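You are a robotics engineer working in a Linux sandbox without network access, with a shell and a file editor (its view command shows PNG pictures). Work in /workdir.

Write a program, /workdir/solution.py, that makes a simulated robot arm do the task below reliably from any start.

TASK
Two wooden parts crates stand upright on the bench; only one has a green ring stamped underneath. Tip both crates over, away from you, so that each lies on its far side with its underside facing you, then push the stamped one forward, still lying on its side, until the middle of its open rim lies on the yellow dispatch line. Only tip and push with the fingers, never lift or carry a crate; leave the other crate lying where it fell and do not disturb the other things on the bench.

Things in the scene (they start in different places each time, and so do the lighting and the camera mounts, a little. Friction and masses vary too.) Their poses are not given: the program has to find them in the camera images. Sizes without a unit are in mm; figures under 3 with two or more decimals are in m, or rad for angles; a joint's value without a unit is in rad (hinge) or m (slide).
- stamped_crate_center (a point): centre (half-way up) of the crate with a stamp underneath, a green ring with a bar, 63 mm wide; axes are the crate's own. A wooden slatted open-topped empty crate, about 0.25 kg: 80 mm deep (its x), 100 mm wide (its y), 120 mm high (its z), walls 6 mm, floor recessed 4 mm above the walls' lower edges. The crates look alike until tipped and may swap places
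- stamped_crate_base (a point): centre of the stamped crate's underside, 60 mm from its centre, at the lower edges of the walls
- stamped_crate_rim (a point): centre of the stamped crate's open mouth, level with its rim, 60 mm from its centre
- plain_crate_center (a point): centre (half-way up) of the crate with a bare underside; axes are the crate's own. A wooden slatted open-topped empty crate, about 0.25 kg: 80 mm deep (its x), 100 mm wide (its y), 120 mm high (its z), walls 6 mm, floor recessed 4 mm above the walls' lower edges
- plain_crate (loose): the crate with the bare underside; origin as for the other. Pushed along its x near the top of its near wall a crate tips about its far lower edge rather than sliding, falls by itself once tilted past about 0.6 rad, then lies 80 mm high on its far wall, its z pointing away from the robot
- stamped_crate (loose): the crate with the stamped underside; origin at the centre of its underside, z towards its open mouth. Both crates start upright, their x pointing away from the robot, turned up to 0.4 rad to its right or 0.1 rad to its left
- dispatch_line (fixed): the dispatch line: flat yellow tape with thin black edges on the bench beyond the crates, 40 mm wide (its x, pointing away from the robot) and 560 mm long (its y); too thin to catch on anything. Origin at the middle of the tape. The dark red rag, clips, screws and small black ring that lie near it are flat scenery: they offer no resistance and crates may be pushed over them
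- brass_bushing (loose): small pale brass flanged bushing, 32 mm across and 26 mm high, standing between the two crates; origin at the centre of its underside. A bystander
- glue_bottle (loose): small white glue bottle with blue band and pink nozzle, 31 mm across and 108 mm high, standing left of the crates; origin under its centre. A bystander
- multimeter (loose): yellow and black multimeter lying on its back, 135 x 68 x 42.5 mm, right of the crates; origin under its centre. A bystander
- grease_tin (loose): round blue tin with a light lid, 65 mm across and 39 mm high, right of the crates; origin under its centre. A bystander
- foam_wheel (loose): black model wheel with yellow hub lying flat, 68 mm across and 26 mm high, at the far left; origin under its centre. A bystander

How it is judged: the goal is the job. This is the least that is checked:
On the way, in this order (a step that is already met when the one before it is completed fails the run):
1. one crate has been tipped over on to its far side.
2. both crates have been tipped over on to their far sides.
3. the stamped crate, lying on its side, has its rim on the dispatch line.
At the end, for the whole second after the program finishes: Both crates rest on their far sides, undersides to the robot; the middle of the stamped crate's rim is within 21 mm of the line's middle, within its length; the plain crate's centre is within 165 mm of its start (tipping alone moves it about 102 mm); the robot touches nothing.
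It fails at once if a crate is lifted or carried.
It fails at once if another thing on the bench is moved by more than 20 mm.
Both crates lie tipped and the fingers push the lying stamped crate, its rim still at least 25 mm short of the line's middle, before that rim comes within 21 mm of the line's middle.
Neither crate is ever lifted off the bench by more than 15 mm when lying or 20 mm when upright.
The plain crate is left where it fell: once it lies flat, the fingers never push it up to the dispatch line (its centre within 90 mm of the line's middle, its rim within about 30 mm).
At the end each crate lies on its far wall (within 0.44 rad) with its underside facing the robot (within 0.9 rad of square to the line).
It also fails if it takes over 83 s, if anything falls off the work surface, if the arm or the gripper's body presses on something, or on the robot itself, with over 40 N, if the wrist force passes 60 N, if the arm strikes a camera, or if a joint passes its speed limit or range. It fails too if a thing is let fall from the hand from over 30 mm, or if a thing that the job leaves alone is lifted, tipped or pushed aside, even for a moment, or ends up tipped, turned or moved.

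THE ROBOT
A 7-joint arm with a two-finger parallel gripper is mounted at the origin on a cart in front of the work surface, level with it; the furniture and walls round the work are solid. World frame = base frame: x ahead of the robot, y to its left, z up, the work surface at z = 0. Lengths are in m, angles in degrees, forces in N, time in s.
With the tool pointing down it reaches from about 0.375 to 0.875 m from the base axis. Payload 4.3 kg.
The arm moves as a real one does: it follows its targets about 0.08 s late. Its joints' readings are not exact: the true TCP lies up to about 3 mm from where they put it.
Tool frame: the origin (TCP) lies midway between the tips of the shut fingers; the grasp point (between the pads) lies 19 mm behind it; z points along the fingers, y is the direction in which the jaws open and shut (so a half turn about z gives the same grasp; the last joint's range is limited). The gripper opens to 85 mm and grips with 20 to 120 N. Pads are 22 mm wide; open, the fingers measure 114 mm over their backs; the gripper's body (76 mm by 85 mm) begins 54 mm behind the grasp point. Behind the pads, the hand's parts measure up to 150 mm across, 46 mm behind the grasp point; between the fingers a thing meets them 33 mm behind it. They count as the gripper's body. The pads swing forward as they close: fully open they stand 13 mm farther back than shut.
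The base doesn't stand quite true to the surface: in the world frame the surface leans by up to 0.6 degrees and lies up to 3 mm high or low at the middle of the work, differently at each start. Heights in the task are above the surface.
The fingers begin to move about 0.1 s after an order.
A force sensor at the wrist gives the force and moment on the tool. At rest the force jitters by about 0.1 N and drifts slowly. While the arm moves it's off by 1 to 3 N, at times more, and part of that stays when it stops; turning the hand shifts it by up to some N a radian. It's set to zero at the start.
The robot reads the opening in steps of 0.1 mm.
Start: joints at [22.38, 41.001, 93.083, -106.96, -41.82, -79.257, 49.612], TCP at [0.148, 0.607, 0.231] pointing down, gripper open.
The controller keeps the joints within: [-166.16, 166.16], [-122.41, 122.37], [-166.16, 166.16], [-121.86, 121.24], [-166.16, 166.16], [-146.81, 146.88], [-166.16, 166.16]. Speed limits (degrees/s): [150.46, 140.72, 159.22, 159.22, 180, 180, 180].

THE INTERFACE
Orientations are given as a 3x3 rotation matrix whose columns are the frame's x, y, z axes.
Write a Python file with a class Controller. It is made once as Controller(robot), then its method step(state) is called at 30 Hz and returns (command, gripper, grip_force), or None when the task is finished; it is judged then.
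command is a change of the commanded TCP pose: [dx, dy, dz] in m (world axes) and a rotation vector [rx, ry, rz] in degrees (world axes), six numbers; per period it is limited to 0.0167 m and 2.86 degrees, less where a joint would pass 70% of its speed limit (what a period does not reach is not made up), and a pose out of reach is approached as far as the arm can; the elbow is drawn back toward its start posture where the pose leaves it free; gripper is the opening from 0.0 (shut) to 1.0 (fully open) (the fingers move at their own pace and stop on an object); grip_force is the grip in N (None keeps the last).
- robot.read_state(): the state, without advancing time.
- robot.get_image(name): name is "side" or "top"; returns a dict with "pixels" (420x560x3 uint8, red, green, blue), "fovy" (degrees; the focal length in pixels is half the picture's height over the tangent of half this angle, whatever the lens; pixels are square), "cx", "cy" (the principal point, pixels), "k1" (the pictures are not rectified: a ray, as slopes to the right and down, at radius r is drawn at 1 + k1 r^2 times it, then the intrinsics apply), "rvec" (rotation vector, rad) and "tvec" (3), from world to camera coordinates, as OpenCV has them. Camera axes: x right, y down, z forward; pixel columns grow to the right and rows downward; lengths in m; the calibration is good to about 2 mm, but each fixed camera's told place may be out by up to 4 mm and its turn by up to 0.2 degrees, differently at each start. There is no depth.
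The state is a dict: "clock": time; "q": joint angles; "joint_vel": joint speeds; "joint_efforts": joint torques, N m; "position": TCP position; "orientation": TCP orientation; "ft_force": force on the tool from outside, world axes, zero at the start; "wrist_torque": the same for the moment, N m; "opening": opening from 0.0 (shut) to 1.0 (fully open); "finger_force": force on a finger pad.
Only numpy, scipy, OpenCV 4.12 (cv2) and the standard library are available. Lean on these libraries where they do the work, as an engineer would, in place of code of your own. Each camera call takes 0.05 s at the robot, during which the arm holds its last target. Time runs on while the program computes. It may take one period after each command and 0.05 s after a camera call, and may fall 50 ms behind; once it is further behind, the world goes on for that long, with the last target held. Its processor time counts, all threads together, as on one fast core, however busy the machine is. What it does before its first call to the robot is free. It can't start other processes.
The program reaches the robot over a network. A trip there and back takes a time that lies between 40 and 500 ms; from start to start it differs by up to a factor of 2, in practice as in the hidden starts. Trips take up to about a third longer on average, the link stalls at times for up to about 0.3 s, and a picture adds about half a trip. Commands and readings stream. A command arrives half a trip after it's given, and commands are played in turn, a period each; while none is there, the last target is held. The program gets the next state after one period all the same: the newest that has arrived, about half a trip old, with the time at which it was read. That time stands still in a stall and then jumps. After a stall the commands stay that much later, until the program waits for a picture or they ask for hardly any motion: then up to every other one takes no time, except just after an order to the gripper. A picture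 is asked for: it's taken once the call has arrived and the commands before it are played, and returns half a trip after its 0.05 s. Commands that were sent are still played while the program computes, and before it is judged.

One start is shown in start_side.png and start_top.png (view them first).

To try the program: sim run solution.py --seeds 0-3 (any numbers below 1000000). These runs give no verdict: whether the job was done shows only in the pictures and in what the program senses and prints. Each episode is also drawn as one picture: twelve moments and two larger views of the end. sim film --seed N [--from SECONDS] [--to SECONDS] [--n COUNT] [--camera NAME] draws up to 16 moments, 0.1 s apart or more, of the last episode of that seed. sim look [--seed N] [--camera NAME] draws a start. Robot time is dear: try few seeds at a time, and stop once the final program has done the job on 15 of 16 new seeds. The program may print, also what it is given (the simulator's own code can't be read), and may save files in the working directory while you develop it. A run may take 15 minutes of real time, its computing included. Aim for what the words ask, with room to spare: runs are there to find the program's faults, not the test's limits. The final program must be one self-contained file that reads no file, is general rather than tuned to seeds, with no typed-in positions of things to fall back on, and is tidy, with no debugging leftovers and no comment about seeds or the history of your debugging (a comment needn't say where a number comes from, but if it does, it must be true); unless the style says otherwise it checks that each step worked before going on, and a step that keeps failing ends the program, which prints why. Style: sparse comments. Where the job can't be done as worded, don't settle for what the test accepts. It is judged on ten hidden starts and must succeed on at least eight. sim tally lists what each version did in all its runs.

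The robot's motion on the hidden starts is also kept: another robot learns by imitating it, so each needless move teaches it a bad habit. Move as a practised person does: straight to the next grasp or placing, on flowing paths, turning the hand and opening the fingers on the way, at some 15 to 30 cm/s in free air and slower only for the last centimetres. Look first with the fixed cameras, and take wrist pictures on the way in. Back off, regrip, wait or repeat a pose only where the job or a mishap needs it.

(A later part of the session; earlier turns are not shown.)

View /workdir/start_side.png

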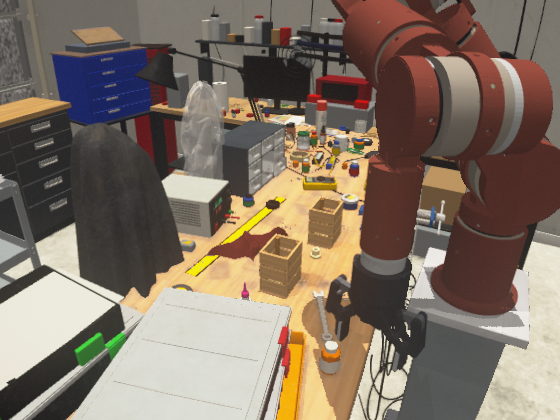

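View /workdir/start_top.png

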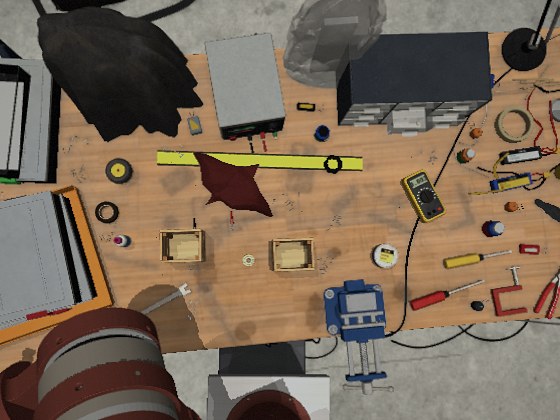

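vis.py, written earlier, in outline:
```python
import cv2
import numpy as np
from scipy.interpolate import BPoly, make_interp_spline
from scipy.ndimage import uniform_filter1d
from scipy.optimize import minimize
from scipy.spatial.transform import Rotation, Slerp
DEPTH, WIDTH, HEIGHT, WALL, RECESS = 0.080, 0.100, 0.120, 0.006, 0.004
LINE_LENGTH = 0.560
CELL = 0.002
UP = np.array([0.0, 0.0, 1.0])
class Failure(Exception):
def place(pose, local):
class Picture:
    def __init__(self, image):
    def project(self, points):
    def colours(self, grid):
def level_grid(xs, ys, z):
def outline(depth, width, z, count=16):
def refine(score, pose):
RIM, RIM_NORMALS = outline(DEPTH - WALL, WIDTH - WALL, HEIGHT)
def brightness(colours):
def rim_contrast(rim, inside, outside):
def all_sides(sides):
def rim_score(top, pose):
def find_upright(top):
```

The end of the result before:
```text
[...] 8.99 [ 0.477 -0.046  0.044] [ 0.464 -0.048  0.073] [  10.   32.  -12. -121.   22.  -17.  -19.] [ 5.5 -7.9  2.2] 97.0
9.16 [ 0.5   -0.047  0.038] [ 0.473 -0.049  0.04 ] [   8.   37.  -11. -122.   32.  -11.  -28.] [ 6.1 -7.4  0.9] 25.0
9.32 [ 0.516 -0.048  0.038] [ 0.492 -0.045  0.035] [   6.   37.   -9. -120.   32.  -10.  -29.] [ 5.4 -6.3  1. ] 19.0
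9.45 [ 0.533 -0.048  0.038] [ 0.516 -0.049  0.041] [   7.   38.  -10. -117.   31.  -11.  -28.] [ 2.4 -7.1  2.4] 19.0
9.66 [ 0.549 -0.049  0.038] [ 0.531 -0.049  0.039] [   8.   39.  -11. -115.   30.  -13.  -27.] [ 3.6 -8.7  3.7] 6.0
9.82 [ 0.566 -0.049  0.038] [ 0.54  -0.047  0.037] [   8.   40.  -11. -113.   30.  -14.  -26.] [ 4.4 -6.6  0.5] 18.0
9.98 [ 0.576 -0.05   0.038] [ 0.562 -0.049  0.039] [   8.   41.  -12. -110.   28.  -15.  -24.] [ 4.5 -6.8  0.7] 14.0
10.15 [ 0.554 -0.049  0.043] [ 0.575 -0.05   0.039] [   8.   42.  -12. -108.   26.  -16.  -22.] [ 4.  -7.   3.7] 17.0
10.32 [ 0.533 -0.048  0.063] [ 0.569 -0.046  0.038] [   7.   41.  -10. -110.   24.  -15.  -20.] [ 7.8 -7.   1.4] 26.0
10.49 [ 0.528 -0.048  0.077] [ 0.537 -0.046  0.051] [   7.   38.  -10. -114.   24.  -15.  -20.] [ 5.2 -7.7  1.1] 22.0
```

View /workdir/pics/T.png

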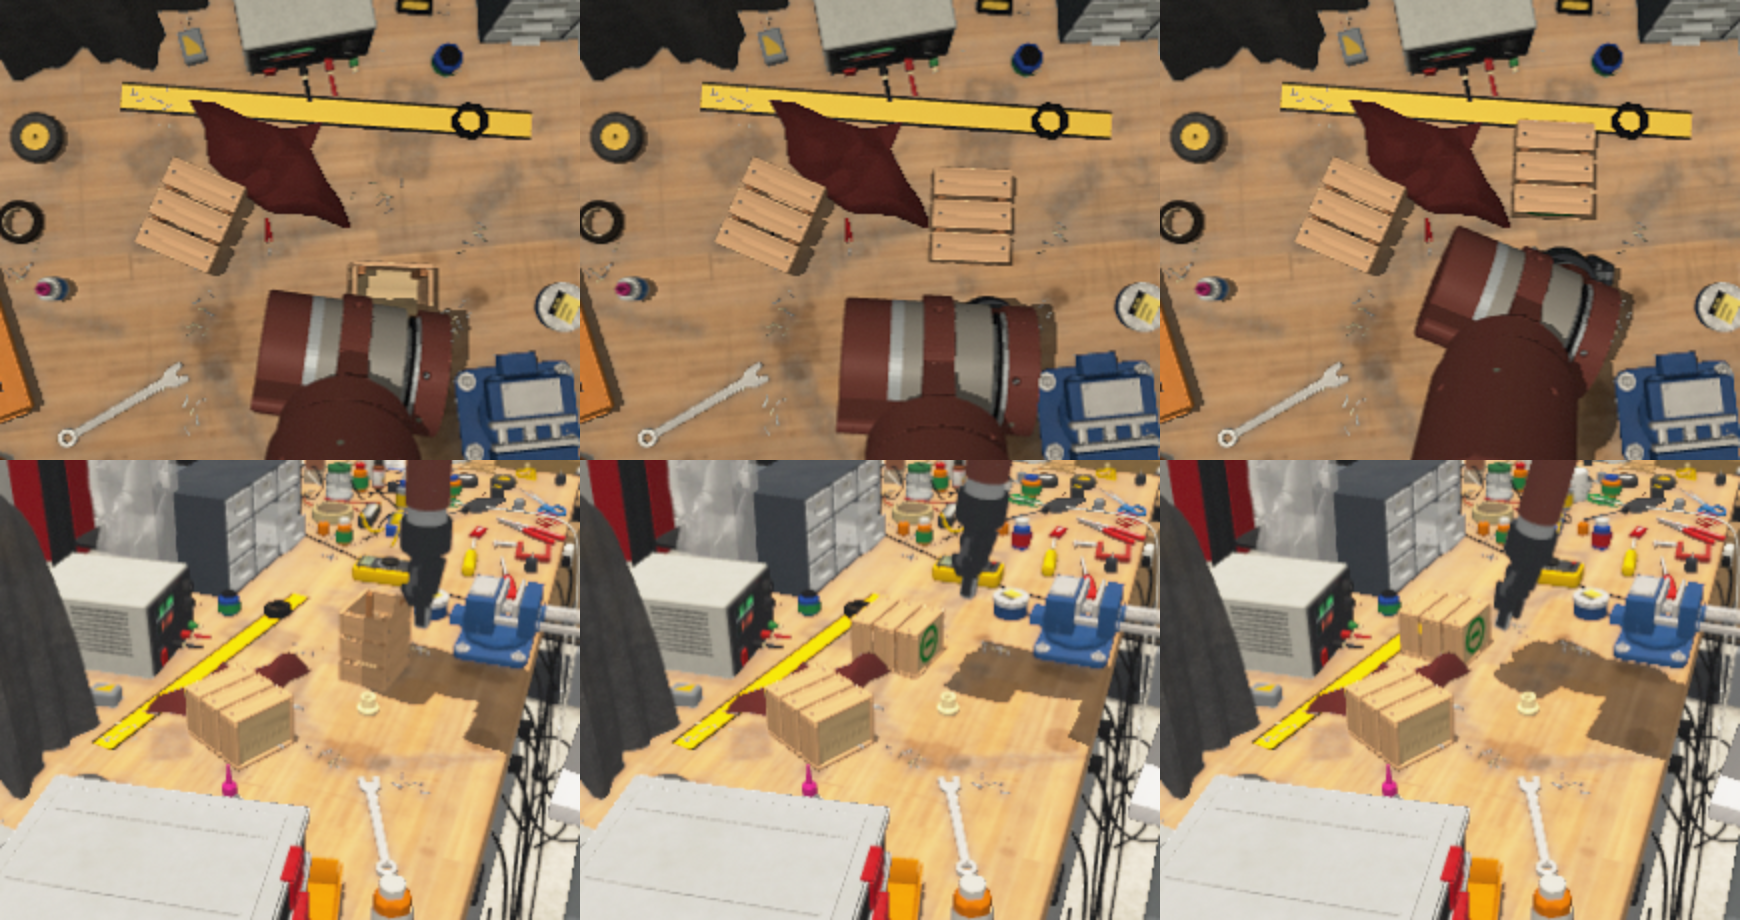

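```bash
cd /workdir; sim film --seed 1 --from 5.3 --to 8.5 --n 12 --camera side; cat > kin.py <<'E'
import pickle,glob,numpy as np
from scipy.spatial.transform import Rotation as Ro
import itertools
np.set_printoptions(precision=4,suppress=True,linewidth=200)
log,ims=pickle.load(open(sorted(glob.glob('d/r*.pkl'))[0],'rb'))
Q=np.radians([s['q'] for s,_,_ in log]);P=np.array([s['position'] for s,_,_ in log]);O=np.array([s['orientation'] for s,_,_ in log])
def fr(sg):
    R=np.tile(np.eye(3),(len(Q),1,1));out=[R]
    for i in range(7):
        R=R@Ro.from_euler('zy'[i%2],sg[i]*Q[:,i]).as_matrix();out.append(R)
    return out
b=min((np.std(fr(sg)[-1].transpose(0,2,1)@O,axis=0).sum(),sg) for sg in itertools.product([1,-1],repeat=7));print(b)
F=fr(b[1]);print((F[-1].transpose(0,2,1)@O).mean(0))
A=np.concatenate([F[0][:,:,2:],F[1][:,:,:1],F[2][:,:,[0,2]],F[3][:,:,:1],F[4][:,:,[0,2]],F[5][:,:,:1],F[6][:,:,[0,2]]],2).reshape(-1,10)
x=np.linalg.lstsq(A,P.ravel(),rcond=None)[0];print(x,np.abs(A@x-P.ravel()).max())
E
python3 kin.py
```

```text
picture: /workdir/pics/part_0_1.png
(np.float64(4.7354456235940874e-15), (1, 1, 1, -1, 1, -1, 1))
[[-1.     -0.0001 -0.    ]
 [ 0.0001 -1.      0.    ]
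 [-0.      0.      1.    ]]
[ 0.1977 -0.0418  0.0859  0.4452 -0.1006 -0.1664  0.4825  0.2094 -0.0987  0.0757] 0.1014307383536735
```

View /workdir/pics/part_0_1.png

```bash
cd /workdir; cat >> kin.py <<'E'
A=np.concatenate([F[0][:,:,2:]]+[F[i][:,:,:2] if i%2 else F[i][:,:,[0,2]] for i in range(1,8)],2).reshape(-1,15)
x=np.linalg.lstsq(A,P.ravel(),rcond=None)[0];print(x,np.abs(A@x-P.ravel()).max())
E
python3 kin.py
```

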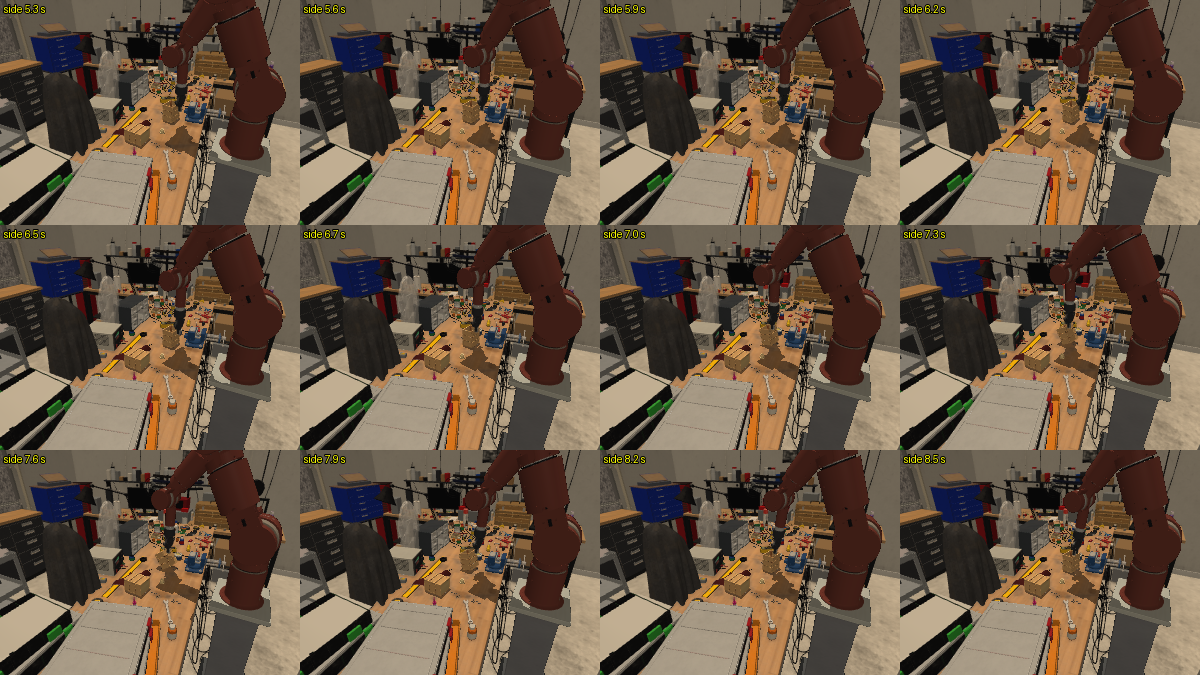

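```text
(np.float64(4.7354456235940874e-15), (1, 1, 1, -1, 1, -1, 1))
[[-1.     -0.0001 -0.    ]
 [ 0.0001 -1.      0.    ]
 [-0.      0.      1.    ]]
[ 0.1977 -0.0418  0.0859  0.4452 -0.1006 -0.1664  0.4825  0.2094 -0.0987  0.0757] 0.1014307383536735
[ 0.3646 -0.      0.1105  0.      0.4921 -0.     -0.09   -0.      0.3913 -0.     -0.0692  0.      0.3729 -0.      0.    ] 8.881784197001252e-16
```

```bash
cd /workdir; cat > ik.py <<'E'
import numpy as np,pickle,glob
from scipy.spatial.transform import Rotation as Ro
from scipy.optimize import lsq_linear
np.set_printoptions(precision=3,suppress=True,linewidth=200)
SG=[1,1,1,-1,1,-1,1];OFF=[[0,.1105,0],[0,0,.4921],[0,-.09,0],[0,0,.3913],[0,-.0692,0],[0,0,.3729],[0,0,0]]
Q0=np.radians([22.38,41.001,93.083,-106.96,-41.82,-79.257,49.612]);LIM=np.radians([166,122,166,121.86,166,146,166]);V=np.radians([150,140,159,159,180,180,180])
def fk(q):
    R=np.eye(3);p=np.array([0,0,.3646]);ax=[];o=[]
    for i in range(7):
        ax.append(SG[i]*R[:,2 if i%2==0 else 1]);o.append(p)
        R=R@Ro.from_euler('zy'[i%2],SG[i]*q[i]).as_matrix();p=p+R@OFF[i]
    ax=np.array(ax);return p,R@np.diag([-1,-1,1]),np.vstack([np.cross(ax,p-np.array(o)).T,ax.T])
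def track(T,q=Q0,k=.01):
    Q=[];E=[]
    for p,R in T:
        q1=q
        for it in range(3):
            P,O,J=fk(q1);e=np.r_[p-P,Ro.from_matrix(R@O.T).as_rotvec()]
            d=lsq_linear(np.vstack([J,.003*np.eye(7)]),np.r_[e,.003*k*(Q0-q1)],(-LIM-q1-1e-9,LIM-q1+1e-9),method='bvls').x;q1=q1+d
        Q.append(q1);E.append(np.linalg.norm(p-fk(q1)[0]));q=q1
    return np.array(Q),np.array(E)
if __name__=='__main__':
    log,ims=pickle.load(open(sorted(glob.glob('d/r*.pkl'))[0],'rb'))
    print(fk(Q0)[0])
    Q,E=track([(p,R) for s,p,R in log]);S=np.abs(np.diff(Q,axis=0)*30/V).max(1)
    for i in range(0,len(log)-5,8): print(np.degrees(Q[i]).round(),log[i+5][0]['q'].round(),S[i:i+8].max().round(2),E[i].round(4))
E
python3 ik.py; python3 - <<'E'
import sys; sys.path.insert(0,'/workdir')
import os; os.chdir('/workdir')
from vis import *
import pickle,glob
log,ims=pickle.load(open(sorted(glob.glob('d/r*.pkl'))[0],'rb'))
top=Picture(ims[2]['top']);A=[]
for c in([0.4846,0.2475,-0.408],[0.478,-0.046,-0.034]):
    g=place(c,level_grid((0.01,0.19),(-.08,.08),.08));col=top.colours(g);A.append(cv2.resize(col[::-1,::-1,::-1],None,fx=6,fy=6))
    print(np.c_[np.arange(0.01,.19,.002)*1000-100,col[:,25:55].mean((1,2))].round().astype(int).tolist())
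cv2.imwrite('pics/T.png',np.hstack(A).astype(np.uint8))
E
```

View /workdir/pics/T.png

```text
[0.148 0.607 0.231]
[  22.   41.   93. -107.  -42.  -79.   50.] [  22.   41.   93. -107.  -42.  -79.   50.] 0.17 0.0
[  19.   40.   94. -109.  -41.  -78.   49.] [  20.   40.   94. -109.  -41.  -78.   49.] 0.26 0.0
[   9.   36.   98. -116.  -38.  -73.   50.] [  10.   36.   97. -116.  -38.  -74.   50.] 0.78 0.0
[   2.   29.   95. -122.  -32.  -65.   54.] [   2.   30.   95. -122.  -32.  -65.   52.] 0.85 0.0
[  11.   19.   68. -122.  -22.  -53.   47.] [  10.   18.   69. -122.  -22.  -54.   47.] 0.44 0.0
[  17.   18.   53. -122.  -19.  -49.   51.] [  17.   18.   54. -122.  -19.  -49.   50.] 0.29 0.0
[  21.   19.   42. -122.  -18.  -45.   57.] [  21.   18.   42. -122.  -18.  -46.   57.] 0.2 0.0
[  22.   21.   35. -122.  -17.  -42.   65.] [  22.   20.   35. -122.  -17.  -43.   65.] 0.2 0.0
[  21.   23.   31. -122.  -18.  -40.   74.] [  22.   22.   30. -122.  -17.  -40.   73.] 0.22 0.0
[  17.   26.   31. -122.  -21.  -38.   83.] [  21.   26.   26. -120.  -18.  -38.   80.] 0.14 0.0
[  12.   27.   34. -121.  -24.  -39.   85.] [  19.   28.   25. -118.  -18.  -38.   79.] 0.13 0.0
[   7.   27.   38. -120.  -25.  -41.   85.] [  17.   28.   25. -117.  -18.  -40.   77.] 0.13 0.0
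[   2.   27.   42. -119.  -26.  -44.   84.] [  14.   28.   26. -114.  -18.  -42.   74.] 0.11 0.0
[  -2.   28.   45. -117.  -27.  -46.   82.] [  12.   28.   27. -111.  -18.  -45.   72.] 0.09 0.0
[  -5.   29.   47. -114.  -29.  -49.   81.] [   8.   29.   29. -109.  -19.  -47.   71.] 0.17 0.0
[  -7.   27.   49. -117.  -28.  -48.   81.] [   5.   28.   32. -111.  -20.  -47.   71.] 0.86 0.0
[   0.   21.   34. -122.  -18.  -42.   62.] [   4.   22.   30. -120.  -16.  -42.   60.] 0.69 0.0
[  13.   21.    9. -122.   -6.  -37.   35.] [  13.   21.   10. -122.   -6.  -38.   36.] 0.51 0.0
[  16.   24.   -5. -122.    4.  -34.   12.] [  17.   24.   -5. -122.    4.  -35.   12.] 0.42 0.0
[  10.   27.   -9. -122.    8.  -32.   -3.] [  12.   27.  -10. -122.    8.  -33.   -3.] 0.13 0.0
[   8.   27.   -9. -122.    8.  -31.   -5.] [   9.   27.  -10. -122.    9.  -32.   -6.] 0.15 0.0
[   3.   26.   -4. -122.    3.  -32.   -0.] [   8.   28.  -10. -120.    9.  -32.   -6.] 0.22 0.0
[  -2.   25.    3. -122.   -3.  -33.    5.] [   8.   29.   -9. -117.    8.  -34.   -5.] 0.25 0.0
[ -10.   23.   13. -121.   -9.  -36.   11.] [   7.   29.   -9. -113.    7.  -38.   -4.] 0.22 0.0
[ -17.   23.   22. -120.  -13.  -39.   16.] [   6.   30.   -7. -110.    6.  -41.   -3.] 0.18 0.0
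[ -22.   24.   29. -118.  -17.  -42.   20.] [   2.   30.   -3. -107.    2.  -42.    0.] 0.2 0.0
[ -26.   24.   34. -120.  -20.  -42.   23.] [  -1.   30.    2. -108.   -2.  -42.    3.] 1.32 0.0
[  -0.   21.    1. -122.   -2.  -30.    4.] [   2.   22.   -2. -121.    1.  -30.    1.] 0.3 0.0
[   3.   22.   -3. -122.    1.  -29.    1.] [   5.   23.   -5. -121.    4.  -29.   -1.] 0.39 0.0
[   8.   28.   -9. -122.   11.  -22.   -8.] [   8.   28.  -10. -121.   13.  -22.  -10.] 0.56 0.0
[   7.   36.  -10. -122.   30.  -10.  -28.] [   8.   37.  -11. -122.   32.  -11.  -28.] 0.36 0.0
[   4.   36.   -5. -121.   17.   -8.  -14.] [   7.   38.  -10. -118.   31.  -11.  -28.] 0.31 0.0
[   2.   37.   -2. -120.    3.   -8.   -1.] [   8.   40.  -11. -115.   30.  -13.  -27.] 0.25 0.0
[  -0.   38.    1. -119.   -7.   -9.    9.] [   8.   41.  -12. -111.   29.  -15.  -25.] 0.2 0.0
[  -2.   37.    3. -120.  -16.   -9.   17.] [   8.   42.  -11. -108.   25.  -16.  -21.] 0.6 0.0
[   1.   33.   -0. -122.   -3.  -10.    5.] [   7.   38.  -10. -114.   24.  -15.  -20.] 0.15 0.0
[[-90, 139], [-88, 139], [-86, 139], [-84, 139], [-82, 138], [-80, 138], [-78, 139], [-76, 138], [-74, 138], [-72, 138], [-70, 137], [-68, 137], [-66, 137], [-64, 137], [-62, 137], [-60, 135], [-58, 129], [-56, 147], [-54, 161], [-52, 160], [-50, 160], [-48, 158], [-46, 154], [-44, 152], [-42, 159], [-40, 164], [-38, 164], [-36, 162], [-34, 155], [-32, 153], [-30, 153], [-28, 150], [-26, 145], [-24, 148], [-22, 143], [-20, 82], [-18, 62], [-16, 110], [-14, 154], [-12, 162], [-10, 160], [-8, 160], [-6, 158], [-4, 153], [-2, 153], [0, 159], [2, 164], [4, 164], [6, 161], [8, 155], [10, 153], [12, 152], [14, 149], [16, 145], [18, 148], [20, 136], [22, 95], [24, 120], [26, 131], [28, 153], [30, 160], [32, 160], [34, 160], [36, 157], [38, 153], [40, 153], [42, 160], [44, 163], [46, 163], [48, 160], [50, 154], [52, 153], [54, 152], [56, 148], [58, 144], [60, 148], [62, 141], [64, 110], [66, 101], [68, 95], [70, 87], [72, 79], [74,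 74], [76, 73], [78, 71], [80, 67], [82, 63], [84, 62], [86, 61], [88, 60]]
[[-90, 127], [-88, 128], [-86, 129], [-84, 128], [-82, 128], [-80, 130], [-78, 133], [-76, 135], [-74, 136], [-72, 136], [-70, 135], [-68, 136], [-66, 137], [-64, 138], [-62, 131], [-60, 98], [-58, 76], [-56, 118], [-54, 160], [-52, 159], [-50, 159], [-48, 157], [-46, 153], [-44, 150], [-42, 155], [-40, 162], [-38, 162], [-36, 161], [-34, 156], [-32, 152], [-30, 152], [-28, 150], [-26, 145], [-24, 144], [-22, 150], [-20, 109], [-18, 73], [-16, 74], [-14, 127], [-12, 161], [-10, 159], [-8, 159], [-6, 157], [-4, 152], [-2, 150], [0, 156], [2, 161], [4, 162], [6, 160], [8, 154], [10, 152], [12, 151], [14, 149], [16, 144], [18, 145], [20, 146], [22, 99], [24, 70], [26, 78], [28, 134], [30, 161], [32, 159], [34, 158], [36, 157], [38, 152], [40, 151], [42, 156], [44, 161], [46, 162], [48, 160], [50, 154], [52, 151], [54, 151], [56, 148], [58, 143], [60, 144], [62, 146], [64, 122], [66, 119], [68, 122], [70, 125], [72, 126], [74, 128], [76, 129], [78, 129], [80, 128], [82, 127], [84, 126], [86, 125], [88, 124]]
```

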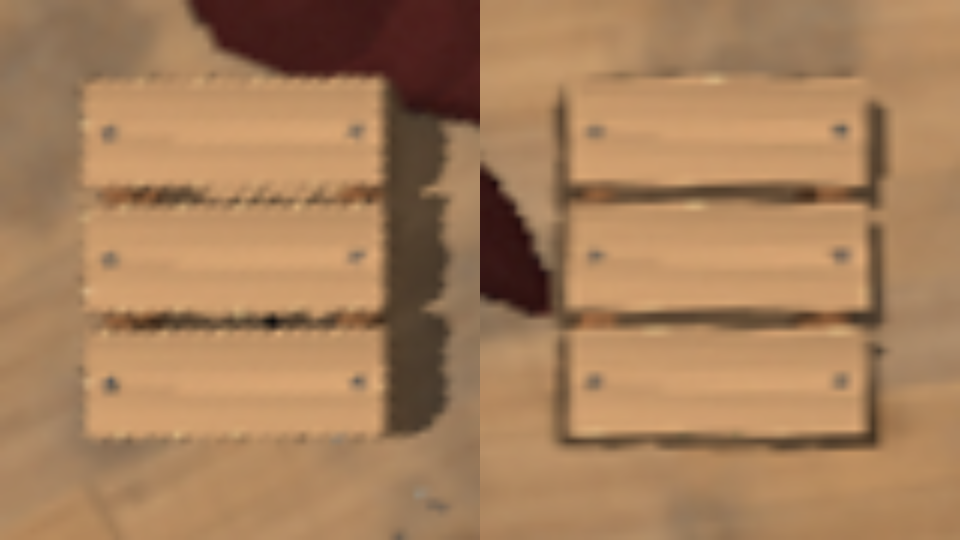

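```bash
cd /workdir; cat > solution.py <<'E'
"""Tip both crates over and push the stamped one up to the dispatch line.

Poses on the bench are (x, y, yaw): a crate's centre and its heading away from the robot.
"""
import cv2
import numpy as np
from scipy.interpolate import BPoly, make_interp_spline
from scipy.ndimage import uniform_filter1d
from scipy.optimize import minimize
from scipy.spatial.transform import Rotation, Slerp

DEPTH, WIDTH, HEIGHT, WALL, RECESS = 0.080, 0.100, 0.120, 0.006, 0.004
SLAT_PITCH, NAIL_OFFSET = 0.042, 0.041
LINE_LENGTH = 0.560
HALF_PAD = 0.011

PERIOD = 1 / 30
FREE_SPEED, WORK_SPEED, TOUCH_SPEED = 0.26, 0.10, 0.06
TURN_SPEED, ACCELERATION = 0.9, 0.8
# Leaning the hand back while tipping keeps the elbow from folding to its limit.
TIP_HEIGHT, TIP_ANGLE, TIP_LEAN = 0.100, 0.80, -0.17
PUSH_HEIGHT, PUSH_LEAN, PUSH_OPENING, STEER_RADIUS = 0.035, 0.14, 0.45, 0.30
HOVER_HEIGHT = 0.14
GRIP_FORCE, FORCE_LIMIT = 20.0, 30.0
ON_LINE, ATTEMPTS = 0.010, 3

CELL = 0.002
UP = np.array([0.0, 0.0, 1.0])


class Failure(Exception):
    pass


def place(pose, local):
    """World points of points given in the frame of a pose on the bench."""
    c, s = np.cos(pose[2]), np.sin(pose[2])
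    return np.asarray(local) @ np.array([[c, s, 0], [-s, c, 0], [0, 0, 1]]) + [pose[0], pose[1], 0.0]


def ahead(pose, distance):
    return np.array([*place(pose, [distance, 0, 0])[:2], pose[2]])


def fallen(crate):
    return ahead(crate, (DEPTH + HEIGHT) / 2)


def rim_offset(crate, line):
    """Where the middle of a lying crate's rim is: beyond the line, and along it."""
    return place((0, 0, -line[2]), ahead(crate, HEIGHT / 2) - line)[:2]


class Picture:
    def __init__(self, image):
        self.rgb = image["pixels"].astype(np.float32)
        self.rotation = cv2.Rodrigues(np.asarray(image["rvec"], float))[0]
        self.shift = np.ravel(image["tvec"])
        self.focal = len(self.rgb) / 2 / np.tan(np.radians(image["fovy"]) / 2)
        self.centre = np.array([image["cx"], image["cy"]])
        self.k1 = image["k1"]

    def project(self, points):
        rays = points @ self.rotation.T + self.shift
        slopes = rays[..., :2] / rays[..., 2:]
        return self.centre + self.focal * slopes * (1 + self.k1 * (slopes ** 2).sum(-1, keepdims=True))

    def colours(self, grid):
        return cv2.remap(self.rgb, self.project(grid).astype(np.float32), None, cv2.INTER_LINEAR,
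                         borderMode=cv2.BORDER_REPLICATE)

    def brightness(self, grid):
        return np.log(self.colours(grid).mean(-1) + 10)


def level_grid(xs, ys, z):
    x, y = np.meshgrid(xs, ys, indexing="ij")
    return np.dstack([x, y, np.full_like(x, z)])


NORMALS = np.array([[1.0, 0, 0], [0, 1, 0], [-1, 0, 0], [0, -1, 0]])[:, None]


def outline(length, width, z):
    """Points along the four sides of a level rectangle, in the order of NORMALS."""
    along = np.linspace(-0.85, 0.85, 16)[:, None] * np.cross(UP, NORMALS)
    return (NORMALS + along) * [length / 2, width / 2, 0] + z * UP


RIM = outline(DEPTH - WALL, WIDTH - WALL, HEIGHT)
TOP_EDGES = outline(HEIGHT, WIDTH, DEPTH)
SLAT_GAPS = level_grid(np.array([-0.5, 0.5]) * SLAT_PITCH, np.linspace(-0.046, 0.046, 16), DEPTH)
NAILS = level_grid(np.array([-1.0, 0, 1]) * SLAT_PITCH, [-NAIL_OFFSET, NAIL_OFFSET], DEPTH)


def refine(score, pose):
    steps = np.vstack([np.zeros(3), np.diag([CELL, CELL, 0.03])])
    fit = minimize(lambda p: -score(p), pose, method="Nelder-Mead",
                   options=dict(initial_simplex=pose + steps, xatol=1e-3, fatol=2e-3, maxfev=80))
    return fit.x, -fit.fun


def weakest_counts(parts):
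    return (parts.mean(0) + parts.min(0)) / 2


def rim_contrast(rim, inside, outside):
    return np.tanh((rim - inside) / 0.5) + 0.5 * np.tanh((rim - outside) / 0.5)


def upright_score(top, pose):
    """How well an upright crate's thin bright rim shows at this pose."""
    bands = (top.brightness(place(pose, RIM + d * NORMALS)) for d in (0, -WALL, WALL))
    return weakest_counts(rim_contrast(*bands).mean(1))


def find_upright(top):
    """Poses of the upright crates in view, from left to right."""
    grid = level_grid(np.arange(0.28, 0.72, CELL), np.arange(-0.35, 0.50, CELL), HEIGHT)
    grey = top.brightness(grid)
    shifts = np.round(NORMALS[:, 0, :2] * WALL / CELL).astype(int)
    contrasts = [rim_contrast(grey, np.roll(grey, s, (0, 1)), np.roll(grey, -s, (0, 1))) for s in shifts]
    margin = 32
    centres = grid[margin:-margin, margin:-margin, :2]
    rows, columns = centres.shape[:2]
    yaws = np.arange(-0.55, 0.3, 0.05)
    match = np.empty((len(yaws), rows, columns))
    for k, yaw in enumerate(yaws):
        cells = np.round(place((0, 0, yaw), RIM)[..., :2] / CELL).astype(int) + margin
        sides = [sum(contrast[i:i + rows, j:j + columns] for i, j in side) / len(side)
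                 for contrast, side in zip(contrasts, cells)]
        match[k] = weakest_counts(np.array(sides))
    poses = []
    for _ in range(2):
        k, i, j = np.unravel_index(match.argmax(), match.shape)
        pose, score = refine(lambda p: upright_score(top, p), np.array([*centres[i, j], yaws[k]]))
        if score > 0.4:
            poses.append(pose)
        match[:, np.linalg.norm(centres - pose[:2], axis=-1) < WIDTH] = -1
    return sorted(poses, key=lambda pose: -pose[1])


def lying_cues(top, yaw, centres):
    """How well the slat gaps, nails and edges of a lying crate show, for each centre."""
    def grey(points):
        world = place((0, 0, yaw), points.reshape(-1, 3)) + centres[:, None]
        return top.brightness(world).reshape(len(centres), *points.shape[:2])

    def darker(points, offsets, scale):
        return np.tanh((np.min([grey(points + o) for o in offsets], axis=0) - grey(points)) / scale)

    gaps = weakest_counts(darker(SLAT_GAPS, 0.007 * NORMALS[::2], 0.25).mean(2).T)
    nails = darker(NAILS, 0.005 * NORMALS, 0.15).mean((1, 2))
    edges = np.tanh((grey(TOP_EDGES - 0.002 * NORMALS) - grey(TOP_EDGES + 0.002 * NORMALS)) / 0.2)
    return np.array([gaps, nails, edges.mean((1, 2))])


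def find_lying(top, expected):
    """Pose of a crate lying near the expected pose, or None."""
    def cues(pose):
        return lying_cues(top, pose[2], np.array([[pose[0], pose[1], 0.0]]))[:, 0]

    # The gaps fix the heading and the place along it; nails and edges fix the place across it.
    span = np.arange(-0.030, 0.031, CELL)
    best = (-np.inf, None)
    for yaw in expected[2] + np.arange(-0.3, 0.31, 0.04):
        centres = place((*expected[:2], yaw), np.outer(span, [1, 0, 0]))
        gaps = lying_cues(top, yaw, centres)[0]
        best = max(best, (gaps.max(), (*centres[gaps.argmax(), :2], yaw)), key=lambda b: b[0])
    yaw = best[1][2]
    centres = place(best[1], level_grid(np.array([-CELL, 0, CELL]), span, 0.0).reshape(-1, 3))
    centre = centres[lying_cues(top, yaw, centres).sum(0).argmax()]
    pose, score = refine(lambda p: cues(p).sum(), np.array([*centre[:2], yaw]))
    return pose if score > 0.9 and cues(pose)[0] > 0.3 else None


def find_line(top):
    """Pose of the middle of the dispatch line, heading across the tape."""
    grid = level_grid(np.arange(0.50, 0.95, CELL), np.arange(-0.45, 0.60, CELL), 0.0)
    hue, saturation, value = cv2.split(cv2.cvtColor(top.colours(grid), cv2.COLOR_RGB2HSV))
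    yellow = (hue > 36) & (hue < 90) & (saturation > 0.47) & (value > 60)
    points = grid[yellow][:, :2]
    bands = []
    for yaw in np.arange(-0.3, 0.3, 0.01):
        counts, edges = np.histogram(points @ [np.cos(yaw), np.sin(yaw)], bins=400, range=(0.3, 1.1))
        band = uniform_filter1d(counts.astype(float), 17)
        bands.append((band.max(), yaw, edges[band.argmax()] + CELL / 2))
    _, yaw, offset = max(bands)
    tape = yellow & (np.abs(grid[..., :2] @ [np.cos(yaw), np.sin(yaw)] - offset) < 0.024)
    widths = tape.sum(0)
    if np.sum(widths > 12) * CELL < LINE_LENGTH / 4:
        raise Failure("the dispatch line is not in view")
    middle_y = grid[0, uniform_filter1d(widths.astype(float), round(LINE_LENGTH / CELL)).argmax(), 1]
    uncovered = np.abs(widths - np.median(widths[widths > 12])) <= 1
    uncovered &= np.abs(grid[0, :, 1] - middle_y) < LINE_LENGTH / 2
    middles = (grid * tape[..., None]).sum(0)[uncovered, :2] / widths[uncovered, None]
    dx, dy, x, y = cv2.fitLine(middles.astype(np.float32), cv2.DIST_HUBER, CELL, 1e-4, 1e-4).ravel()
    return np.array([x + (middle_y - y) * dx / dy, middle_y, -np.arctan(dx / dy)])


def green_share(side, crate):
    """Share of a lying crate's underside that looks green."""
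    heights, across = np.arange(0.004, DEPTH - 0.003, CELL), np.arange(-0.046, 0.047, CELL)
    underside = level_grid(heights, across, RECESS - HEIGHT / 2)[..., ::-1]
    red, green, blue = cv2.split(side.colours(place(crate, underside)))
    return np.mean(green > 1.1 * np.maximum(red, blue) + 3)


def is_stamped(side, crate):
    return green_share(side, crate) > 0.04


def hand(yaw, lean):
    """Fingers down and side by side across the heading, their tips leading by the lean."""
    return Rotation.from_euler("ZYX", [yaw, -lean, np.pi])


class Path:
    """Tool poses with speed limits, played as one flowing move."""

    def __init__(self, position, rotation):
        self.points, self.rotations, self.speeds = [position], [rotation.as_quat()], [FREE_SPEED]

    @property
    def end(self):
        return self.points[-1]

    def through(self, points, rotation, speed):
        t = np.linspace(0, 1, len(points) + 1)[1:]
        turn = Slerp([0, 1], Rotation.from_quat([self.rotations[-1], rotation.as_quat()]))
        self.points.extend(points)
        self.rotations.extend(turn(t).as_quat())
        self.speeds.extend([speed] * len(points))
        return self

    def curve(self, controls, rotation, speed=FREE_SPEED):
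        bezier = BPoly(np.array([self.end, *controls])[:, None], [0, 1])
        return self.through(bezier(np.linspace(0, 1, 61)[1:]), rotation, speed)

    def timed(self):
        """One pose per period, slowing for bends and for both ends."""
        points, rotations = np.array(self.points), Rotation.from_quat(self.rotations)
        moves = np.diff(points, axis=0)
        turns = (rotations[1:] * rotations[:-1].inv()).magnitude()
        lengths = np.maximum(np.linalg.norm(moves, axis=1), turns * FREE_SPEED / TURN_SPEED) + 1e-7
        bends = np.linalg.norm(np.diff(moves / lengths[:, None], axis=0), axis=1) / lengths[1:] + 1e-6
        bend_speeds = np.maximum(np.sqrt(ACCELERATION / bends), TOUCH_SPEED)
        speeds = np.minimum(self.speeds, np.r_[0, bend_speeds, 0])
        for v, d in ((speeds, lengths), (speeds[::-1], lengths[::-1])):
            for i in range(len(d)):
                v[i + 1] = min(v[i + 1], np.sqrt(v[i] ** 2 + 2 * ACCELERATION * d[i]))
        times = np.r_[0, np.cumsum(2 * lengths / (speeds[1:] + speeds[:-1]))]
        ticks = np.pad(np.linspace(0, times[-1], int(times[-1] / PERIOD) + 2), 1, "edge")
        positions = uniform_filter1d(make_interp_spline(times, points, k=1)(ticks), 3, axis=0)
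        return zip(positions[1:], Slerp(times, rotations)(ticks[1:]))


def before_wall(crate, gap, aside=0.0, height=TIP_HEIGHT):
    return place(crate, [-DEPTH / 2 - HALF_PAD - gap, aside, height])


def before_underside(crate, gap, height=PUSH_HEIGHT):
    return place(crate, [RECESS - HEIGHT / 2 - HALF_PAD - gap, 0, height])


def swoop_to_wall(path, crate):
    """Come in high, swinging round the robot's base, and down behind an upright crate."""
    goal = before_wall(crate, 0.018)
    middle = (path.end + goal) / 2
    middle *= (np.hypot(*path.end[:2]) + np.hypot(*goal[:2])) / 2 / np.hypot(*middle[:2])
    middle[2] = max(path.end[2], HOVER_HEIGHT)
    path.curve([middle, before_wall(crate, 0.07, height=HOVER_HEIGHT), goal], hand(crate[2], TIP_LEAN))


def cross_to_wall(path, crate):
    """Pass behind an upright crate from its left and stop at its near wall."""
    path.curve([path.end + [-0.04, -0.04, 0.02], before_wall(crate, 0.03, 0.14, HOVER_HEIGHT),
                before_wall(crate, 0.025)], hand(crate[2], TIP_LEAN))


def tip(path, crate):
    """Follow the near wall round the far lower edge until the crate is past its balance."""
    rotation = hand(crate[2], TIP_LEAN)
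    path.curve([before_wall(crate, 0.0)], rotation, TOUCH_SPEED)
    tilts = Rotation.from_euler("y", np.linspace(0, TIP_ANGLE, 41)[1:, None])
    arc = tilts.apply([-DEPTH, 0, TIP_HEIGHT]) + [DEPTH / 2 - HALF_PAD, 0, 0]
    path.through(place(crate, arc), rotation, WORK_SPEED)


def hover_behind(path, crate):
    """Stop above and behind a lying crate, where both cameras see it."""
    goal = before_underside(crate, 0.04, HOVER_HEIGHT)
    path.curve([(path.end + goal) / 2 + 0.01 * UP, goal], hand(crate[2], PUSH_LEAN))


def push(path, crate, line):
    """Push a lying crate up to the line, steering it square on the way; returns where it should end."""
    rotation = hand(crate[2], PUSH_LEAN)
    path.curve([before_underside(crate, 0.045), before_underside(crate, 0.012)], rotation)
    path.curve([before_underside(crate, 0.0)], rotation, TOUCH_SPEED)
    step = 0.001
    turn = step / STEER_RADIUS
    while rim_offset(crate, line)[0] < -step / 2:
        crate = ahead(crate, step) + [0, 0, np.clip(line[2] - crate[2], -turn, turn)]
        path.through([before_underside(crate, 0.0)], hand(crate[2], PUSH_LEAN), WORK_SPEED)
    path.curve([before_underside(crate, 0.03), before_underside(crate, 0.05, DEPTH)], hand(crate[2], PUSH_LEAN))
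    return crate


class Controller:
    def __init__(self, robot):
        self.robot = robot
        self.state = robot.read_state()
        self.position = np.array(self.state["position"])
        self.rotation = Rotation.from_matrix(self.state["orientation"])
        self.commands = self.job()

    def step(self, state):
        self.state = state
        try:
            return next(self.commands, None)
        except Failure as failure:
            print("Stopped:", failure)
            return None

    def look(self, camera):
        return Picture(self.robot.get_image(camera))

    def new_path(self):
        """A path from where the arm rests, making up for any motion it could not follow."""
        state = self.robot.read_state()
        rotation = Rotation.from_matrix(state["orientation"])
        if np.linalg.norm(state["position"] - self.position) > 0.006:
            self.position = np.array(state["position"])
        if (rotation * self.rotation.inv()).magnitude() > 0.03:
            self.rotation = rotation
        return Path(self.position, self.rotation)

    def play(self, path, opening=0.0):
        for position, rotation in path.timed():
            if np.linalg.norm(self.state["ft_force"]) > FORCE_LIMIT:
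                raise Failure("the hand ran into something")
            turn = (rotation * self.rotation.inv()).as_rotvec(degrees=True)
            command = np.r_[position - self.position, turn]
            self.position, self.rotation = position, rotation
            yield command, opening, GRIP_FORCE

    def tip_over(self, crate, other, move_on, at_wall):
        """Tip a crate, move on, and check from there that it fell; returns its lying pose."""
        for _ in range(ATTEMPTS):
            path = self.new_path()
            if not at_wall:
                swoop_to_wall(path, crate)
            tip(path, crate)
            move_on(path)
            yield from self.play(path)
            lying = find_lying(self.look("top"), fallen(crate))
            if lying is not None:
                return lying
            clear = before_wall(other, 0.03, height=HOVER_HEIGHT + 0.03)
            path = self.new_path()
            yield from self.play(path.curve([path.end + 0.04 * UP, clear], hand(other[2], TIP_LEAN)))
            standing = [pose for pose in find_upright(self.look("top"))
                        if np.linalg.norm(pose[:2] - crate[:2]) < DEPTH]
            if not standing:
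                raise Failure("a crate is neither upright nor lying where it should have fallen")
            crate, at_wall = standing[0], False
        raise Failure("a crate does not tip over")

    def dispatch(self, crate, line):
        for _ in range(ATTEMPTS):
            path = self.new_path()
            expected = push(path, crate, line)
            yield from self.play(path, PUSH_OPENING)
            crate = find_lying(self.look("top"), expected)
            if crate is None:
                raise Failure("the stamped crate is not where it was pushed to")
            beyond, along = rim_offset(crate, line)
            if beyond > 1.5 * ON_LINE or abs(along) > LINE_LENGTH / 2:
                raise Failure("the stamped crate's rim has passed the line")
            if beyond > -ON_LINE:
                print(f"Done: rim {beyond * 1000:+.0f} mm across and {along * 1000:+.0f} mm along the line")
                return
        raise Failure("the stamped crate stays short of the line")

    def job(self):
        top = self.look("top")
        line, crates = find_line(top), find_upright(top)
        if len(crates) < 2:
            raise Failure("two upright crates are not in view")
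        left, right = crates

        left_lying = yield from self.tip_over(left, right, lambda path: cross_to_wall(path, right), False)
        left_stamped = is_stamped(self.look("side"), left_lying)
        target = left_lying if left_stamped else fallen(right)
        right_lying = yield from self.tip_over(right, left, lambda path: hover_behind(path, target), True)
        if not left_stamped and not is_stamped(self.look("side"), right_lying):
            raise Failure("neither underside shows the stamp")
        print("The stamp is on the", "left" if left_stamped else "right", "crate")
        yield from self.dispatch(left_lying if left_stamped else right_lying, line)
E
cat > t2.py <<'E'
import solution as S, ik, numpy as np, sys, pickle, glob, time
from solution import *
log,ims=pickle.load(open(sorted(glob.glob('d/r*.pkl'))[0],'rb'))
L,R=find_upright(Picture(ims[0]['top']))
for im in ims:
    top,side=Picture(im['top']),Picture(im['side'])
    for c in (fallen(L),fallen(R),ahead(fallen(R),.065)):
        t=time.process_time();p=find_lying(top,c);t=time.process_time()-t
        print(round(t,3),None if p is None else (p-c,lying_cues(top,p[2],np.array([[p[0],p[1],0]])).T,green_share(side,p)))
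P0,R0,_=ik.fk(ik.Q0);R0=Rotation.from_matrix(R0)
for L,R in [([.462,.18,-.4],[.462,-.04,.1]),([.462,.18,.1],[.462,-.04,-.4]),([.487,.25,-.4],[.487,-.13,-.4]),([.47,.21,-.14],[.474,-.127,-.19])]:
  L,R=np.array(L),np.array(R);line=np.array([.73,.04,0])
  for tg in (L,R):
    q=ik.Q0;p,r=P0,R0;out=[]
    for k in range(3):
        path=Path(p,r)
        if k==0: swoop_to_wall(path,L);tip(path,L);cross_to_wall(path,R)
        if k==1: tip(path,R);hover_behind(path,fallen(tg))
        if k==2: push(path,fallen(tg),line)
        T=list(path.timed());p,r=T[-1]
        Q,E=ik.track([(a,b.as_matrix()) for a,b in T],q,k=.002);q=Q[-1]
        s=np.abs(np.diff(Q,axis=0)*30/ik.V).max(1)
        out.append('T %.1f v %.2f@%.1f e %.3f q3 %d q6 %d'%(len(T)/30,s.max(),s.argmax()/30,E.max(),np.degrees(q[2]),np.degrees(Q[:,5].max())))
    print(' | '.join(out))
E
python3 t2.py
```

```text
0.043 None
0.055 None
0.047 None
0.049 (array([0.003, 0.001, 0.014]), array([[0.8  , 0.958, 0.721]], dtype=float32), np.float64(0.0))
0.056 None
0.049 None
0.063 (array([0.003, 0.   , 0.013]), array([[0.77 , 0.965, 0.737]], dtype=float32), np.float64(0.0))
0.053 (array([ 0.003, -0.   , -0.001]), array([[0.976, 0.984, 0.885]], dtype=float32), np.float64(0.3145485911443358))
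0.044 (array([-0.02 ,  0.   , -0.003]), array([[0.383, 0.609, 0.52 ]], dtype=float32), np.float64(0.0))
0.048 (array([0.003, 0.001, 0.014]), array([[0.798, 0.96 , 0.718]], dtype=float32), np.float64(0.0))
0.052 (array([ 0.023, -0.002, -0.022]), array([[0.98 , 0.603, 0.663]], dtype=float32), np.float64(0.01897642323174238))
0.05 (array([-0.   , -0.001, -0.006]), array([[0.979, 0.971, 0.603]], dtype=float32), np.float64(0.30304772857964346))
T 5.1 v 0.87@0.9 e 0.000 q3 9 q6 -42 | T 2.7 v 0.54@2.3 e 0.000 q3 10 q6 -33 | T 2.8 v 0.26@0.4 e 0.000 q3 22 q6 -18
T 5.1 v 0.87@0.9 e 0.000 q3 9 q6 -42 | T 2.2 v 1.02@1.9 e 0.000 q3 -3 q6 -28 | T 2.7 v 0.25@0.3 e 0.000 q3 4 q6 -15
T 5.0 v 0.85@0.9 e 0.000 q3 13 q6 -41 | T 2.8 v 0.59@2.2 e 0.000 q3 6 q6 -29 | T 2.7 v 0.25@0.3 e 0.000 q3 11 q6 -15
T 5.0 v 0.85@0.9 e 0.000 q3 13 q6 -41 | T 2.2 v 1.12@1.9 e 0.000 q3 -7 q6 -28 | T 2.8 v 0.26@0.3 e 0.000 q3 15 q6 -15
T 5.4 v 0.56@1.2 e 0.000 q3 30 q6 -45 | T 3.4 v 0.35@2.6 e 0.000 q3 35 q6 -39 | T 2.5 v 0.28@0.3 e 0.000 q3 37 q6 -28
T 5.4 v 0.56@1.2 e 0.000 q3 30 q6 -45 | T 2.2 v 1.06@1.9 e 0.000 q3 9 q6 -29 | T 2.5 v 0.25@0.3 e 0.000 q3 23 q6 -16
T 5.3 v 0.78@0.9 e 0.000 q3 22 q6 -44 | T 3.2 v 0.48@2.4 e 0.000 q3 15 q6 -32 | T 2.6 v 0.25@0.4 e 0.000 q3 21 q6 -18
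T 5.3 v 0.78@0.9 e 0.000 q3 22 q6 -44 | T 2.2 v 1.16@1.9 e 0.000 q3 5 q6 -29 | T 2.6 v 0.25@0.3 e 0.000 q3 18 q6 -15
```

```bash
cd /workdir; python3 - <<'E'
s=open('solution.py').read()
s=s.replace('''    # The gaps fix the heading and the place along it; nails and edges fix the place across it.
''','''    # The gaps give the heading, and the place along it to within a slat; nails and edges give the rest.
''')
s=s.replace('''    centres = place(best[1], level_grid(np.array([-CELL, 0, CELL]), span, 0.0).reshape(-1, 3))
''','''    along = np.add.outer([-SLAT_PITCH, 0, SLAT_PITCH], [-CELL, 0, CELL]).ravel()
    centres = place(best[1], level_grid(along, span, 0.0).reshape(-1, 3))
''').replace("score > 0.9 and","score > 1.2 and")
s=s.replace('''        lengths = np.maximum(np.linalg.norm(moves, axis=1), turns * FREE_SPEED / TURN_SPEED) + 1e-7
''','''        wrist_moves = np.diff(points - rotations.apply(HAND_LENGTH * UP), axis=0)
        lengths = 1e-7 + np.max([np.linalg.norm(moves, axis=1), np.linalg.norm(wrist_moves, axis=1),
                                 turns * FREE_SPEED / TURN_SPEED], axis=0)
''').replace("HALF_PAD = 0.011","HALF_PAD, HAND_LENGTH = 0.011, 0.37")
s=s.replace('''    rotation = hand(crate[2], TIP_LEAN)
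    path.curve([before_wall(crate, 0.0)], rotation, TOUCH_SPEED)''','''    path.curve([before_wall(crate, 0.0)], hand(crate[2], TIP_LEAN), TOUCH_SPEED)''').replace("path.through(place(crate, arc), rotation, WORK_SPEED)","path.through(place(crate, arc), hand(crate[2], 0.0), WORK_SPEED)")
s=s.replace('''    path.curve([(path.end + goal) / 2 + 0.01 * UP, goal], hand(crate[2], PUSH_LEAN))''','''    speed = np.clip(np.linalg.norm(goal - path.end) / 0.5, WORK_SPEED, FREE_SPEED)
    path.curve([(path.end + goal) / 2 + 0.01 * UP, goal], hand(crate[2], PUSH_LEAN), speed)''')
s=s.replace("middle *= (np.hypot(*path.end[:2]) + np.hypot(*goal[:2])) / 2 / np.hypot(*middle[:2])","middle *= np.hypot(*path.end[:2]) / np.hypot(*middle[:2])")
open('solution.py','w').write(s)
E
python3 t2.py; python3 - <<'E'
import os,sys; os.chdir('/workdir'); sys.path.insert(0,'.')
from solution import *
import pickle,glob
st,ims=pickle.load(open(sorted(glob.glob('d/s*.pkl'))[0],'rb'))
A=[]
for z in (0.05,0.1,0.15,0.2):
    g=level_grid(np.arange(.75,.15,-.002),np.arange(.75,.25,-.002),z)
    A.append(np.vstack([Picture(ims[n]).colours(g)[...,::-1] for n in('top','side')]))
cv2.imwrite('pics/T.png',cv2.resize(np.hstack(A).astype(np.uint8),None,fx=1.5,fy=1.5))
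E
```

View /workdir/pics/T.png

```text
0.071 None
0.075 None
0.075 None
0.081 (array([0.003, 0.001, 0.014]), array([[0.8  , 0.958, 0.721]], dtype=float32), np.float64(0.0))
0.089 None
0.077 None
0.057 (array([0.003, 0.   , 0.013]), array([[0.77 , 0.965, 0.737]], dtype=float32), np.float64(0.0))
0.074 (array([ 0.003, -0.   , -0.001]), array([[0.976, 0.984, 0.885]], dtype=float32), np.float64(0.3145485911443358))
0.069 (array([-0.062,  0.002, -0.001]), array([[0.976, 0.982, 0.887]], dtype=float32), np.float64(0.3174238067855089))
0.064 (array([0.003, 0.001, 0.014]), array([[0.798, 0.96 , 0.718]], dtype=float32), np.float64(0.0))
0.06 (array([ 0.065, -0.003, -0.004]), array([[0.979, 0.968, 0.606]], dtype=float32), np.float64(0.3070730304772858))
0.062 (array([-0.   , -0.001, -0.006]), array([[0.979, 0.971, 0.603]], dtype=float32), np.float64(0.30304772857964346))
T 5.3 v 0.68@1.3 e 0.000 q3 9 q6 -42 | T 2.8 v 0.38@2.4 e 0.000 q3 10 q6 -33 | T 2.9 v 0.26@0.4 e 0.000 q3 22 q6 -18
T 5.3 v 0.68@1.3 e 0.000 q3 9 q6 -42 | T 2.6 v 0.29@1.9 e 0.000 q3 -3 q6 -28 | T 2.7 v 0.25@0.3 e 0.000 q3 4 q6 -15
T 5.1 v 0.93@1.2 e 0.000 q3 13 q6 -41 | T 2.8 v 0.42@1.9 e 0.000 q3 6 q6 -29 | T 2.7 v 0.26@0.3 e 0.000 q3 11 q6 -15
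T 5.1 v 0.93@1.2 e 0.000 q3 13 q6 -41 | T 2.6 v 0.31@2.0 e 0.000 q3 -7 q6 -28 | T 2.9 v 0.26@0.3 e 0.000 q3 15 q6 -15
T 5.5 v 0.44@1.6 e 0.000 q3 30 q6 -45 | T 3.5 v 0.35@2.2 e 0.000 q3 29 q6 -37 | T 2.6 v 0.22@0.4 e 0.000 q3 36 q6 -28
T 5.5 v 0.44@1.6 e 0.000 q3 30 q6 -45 | T 2.6 v 0.35@2.1 e 0.000 q3 9 q6 -29 | T 2.6 v 0.25@0.4 e 0.000 q3 23 q6 -16
T 5.4 v 0.76@1.3 e 0.000 q3 21 q6 -44 | T 3.3 v 0.41@2.0 e 0.000 q3 15 q6 -32 | T 2.6 v 0.25@0.4 e 0.000 q3 21 q6 -18
T 5.4 v 0.76@1.3 e 0.000 q3 21 q6 -44 | T 2.6 v 0.32@2.0 e 0.000 q3 5 q6 -29 | T 2.6 v 0.25@0.3 e 0.000 q3 18 q6 -15
```

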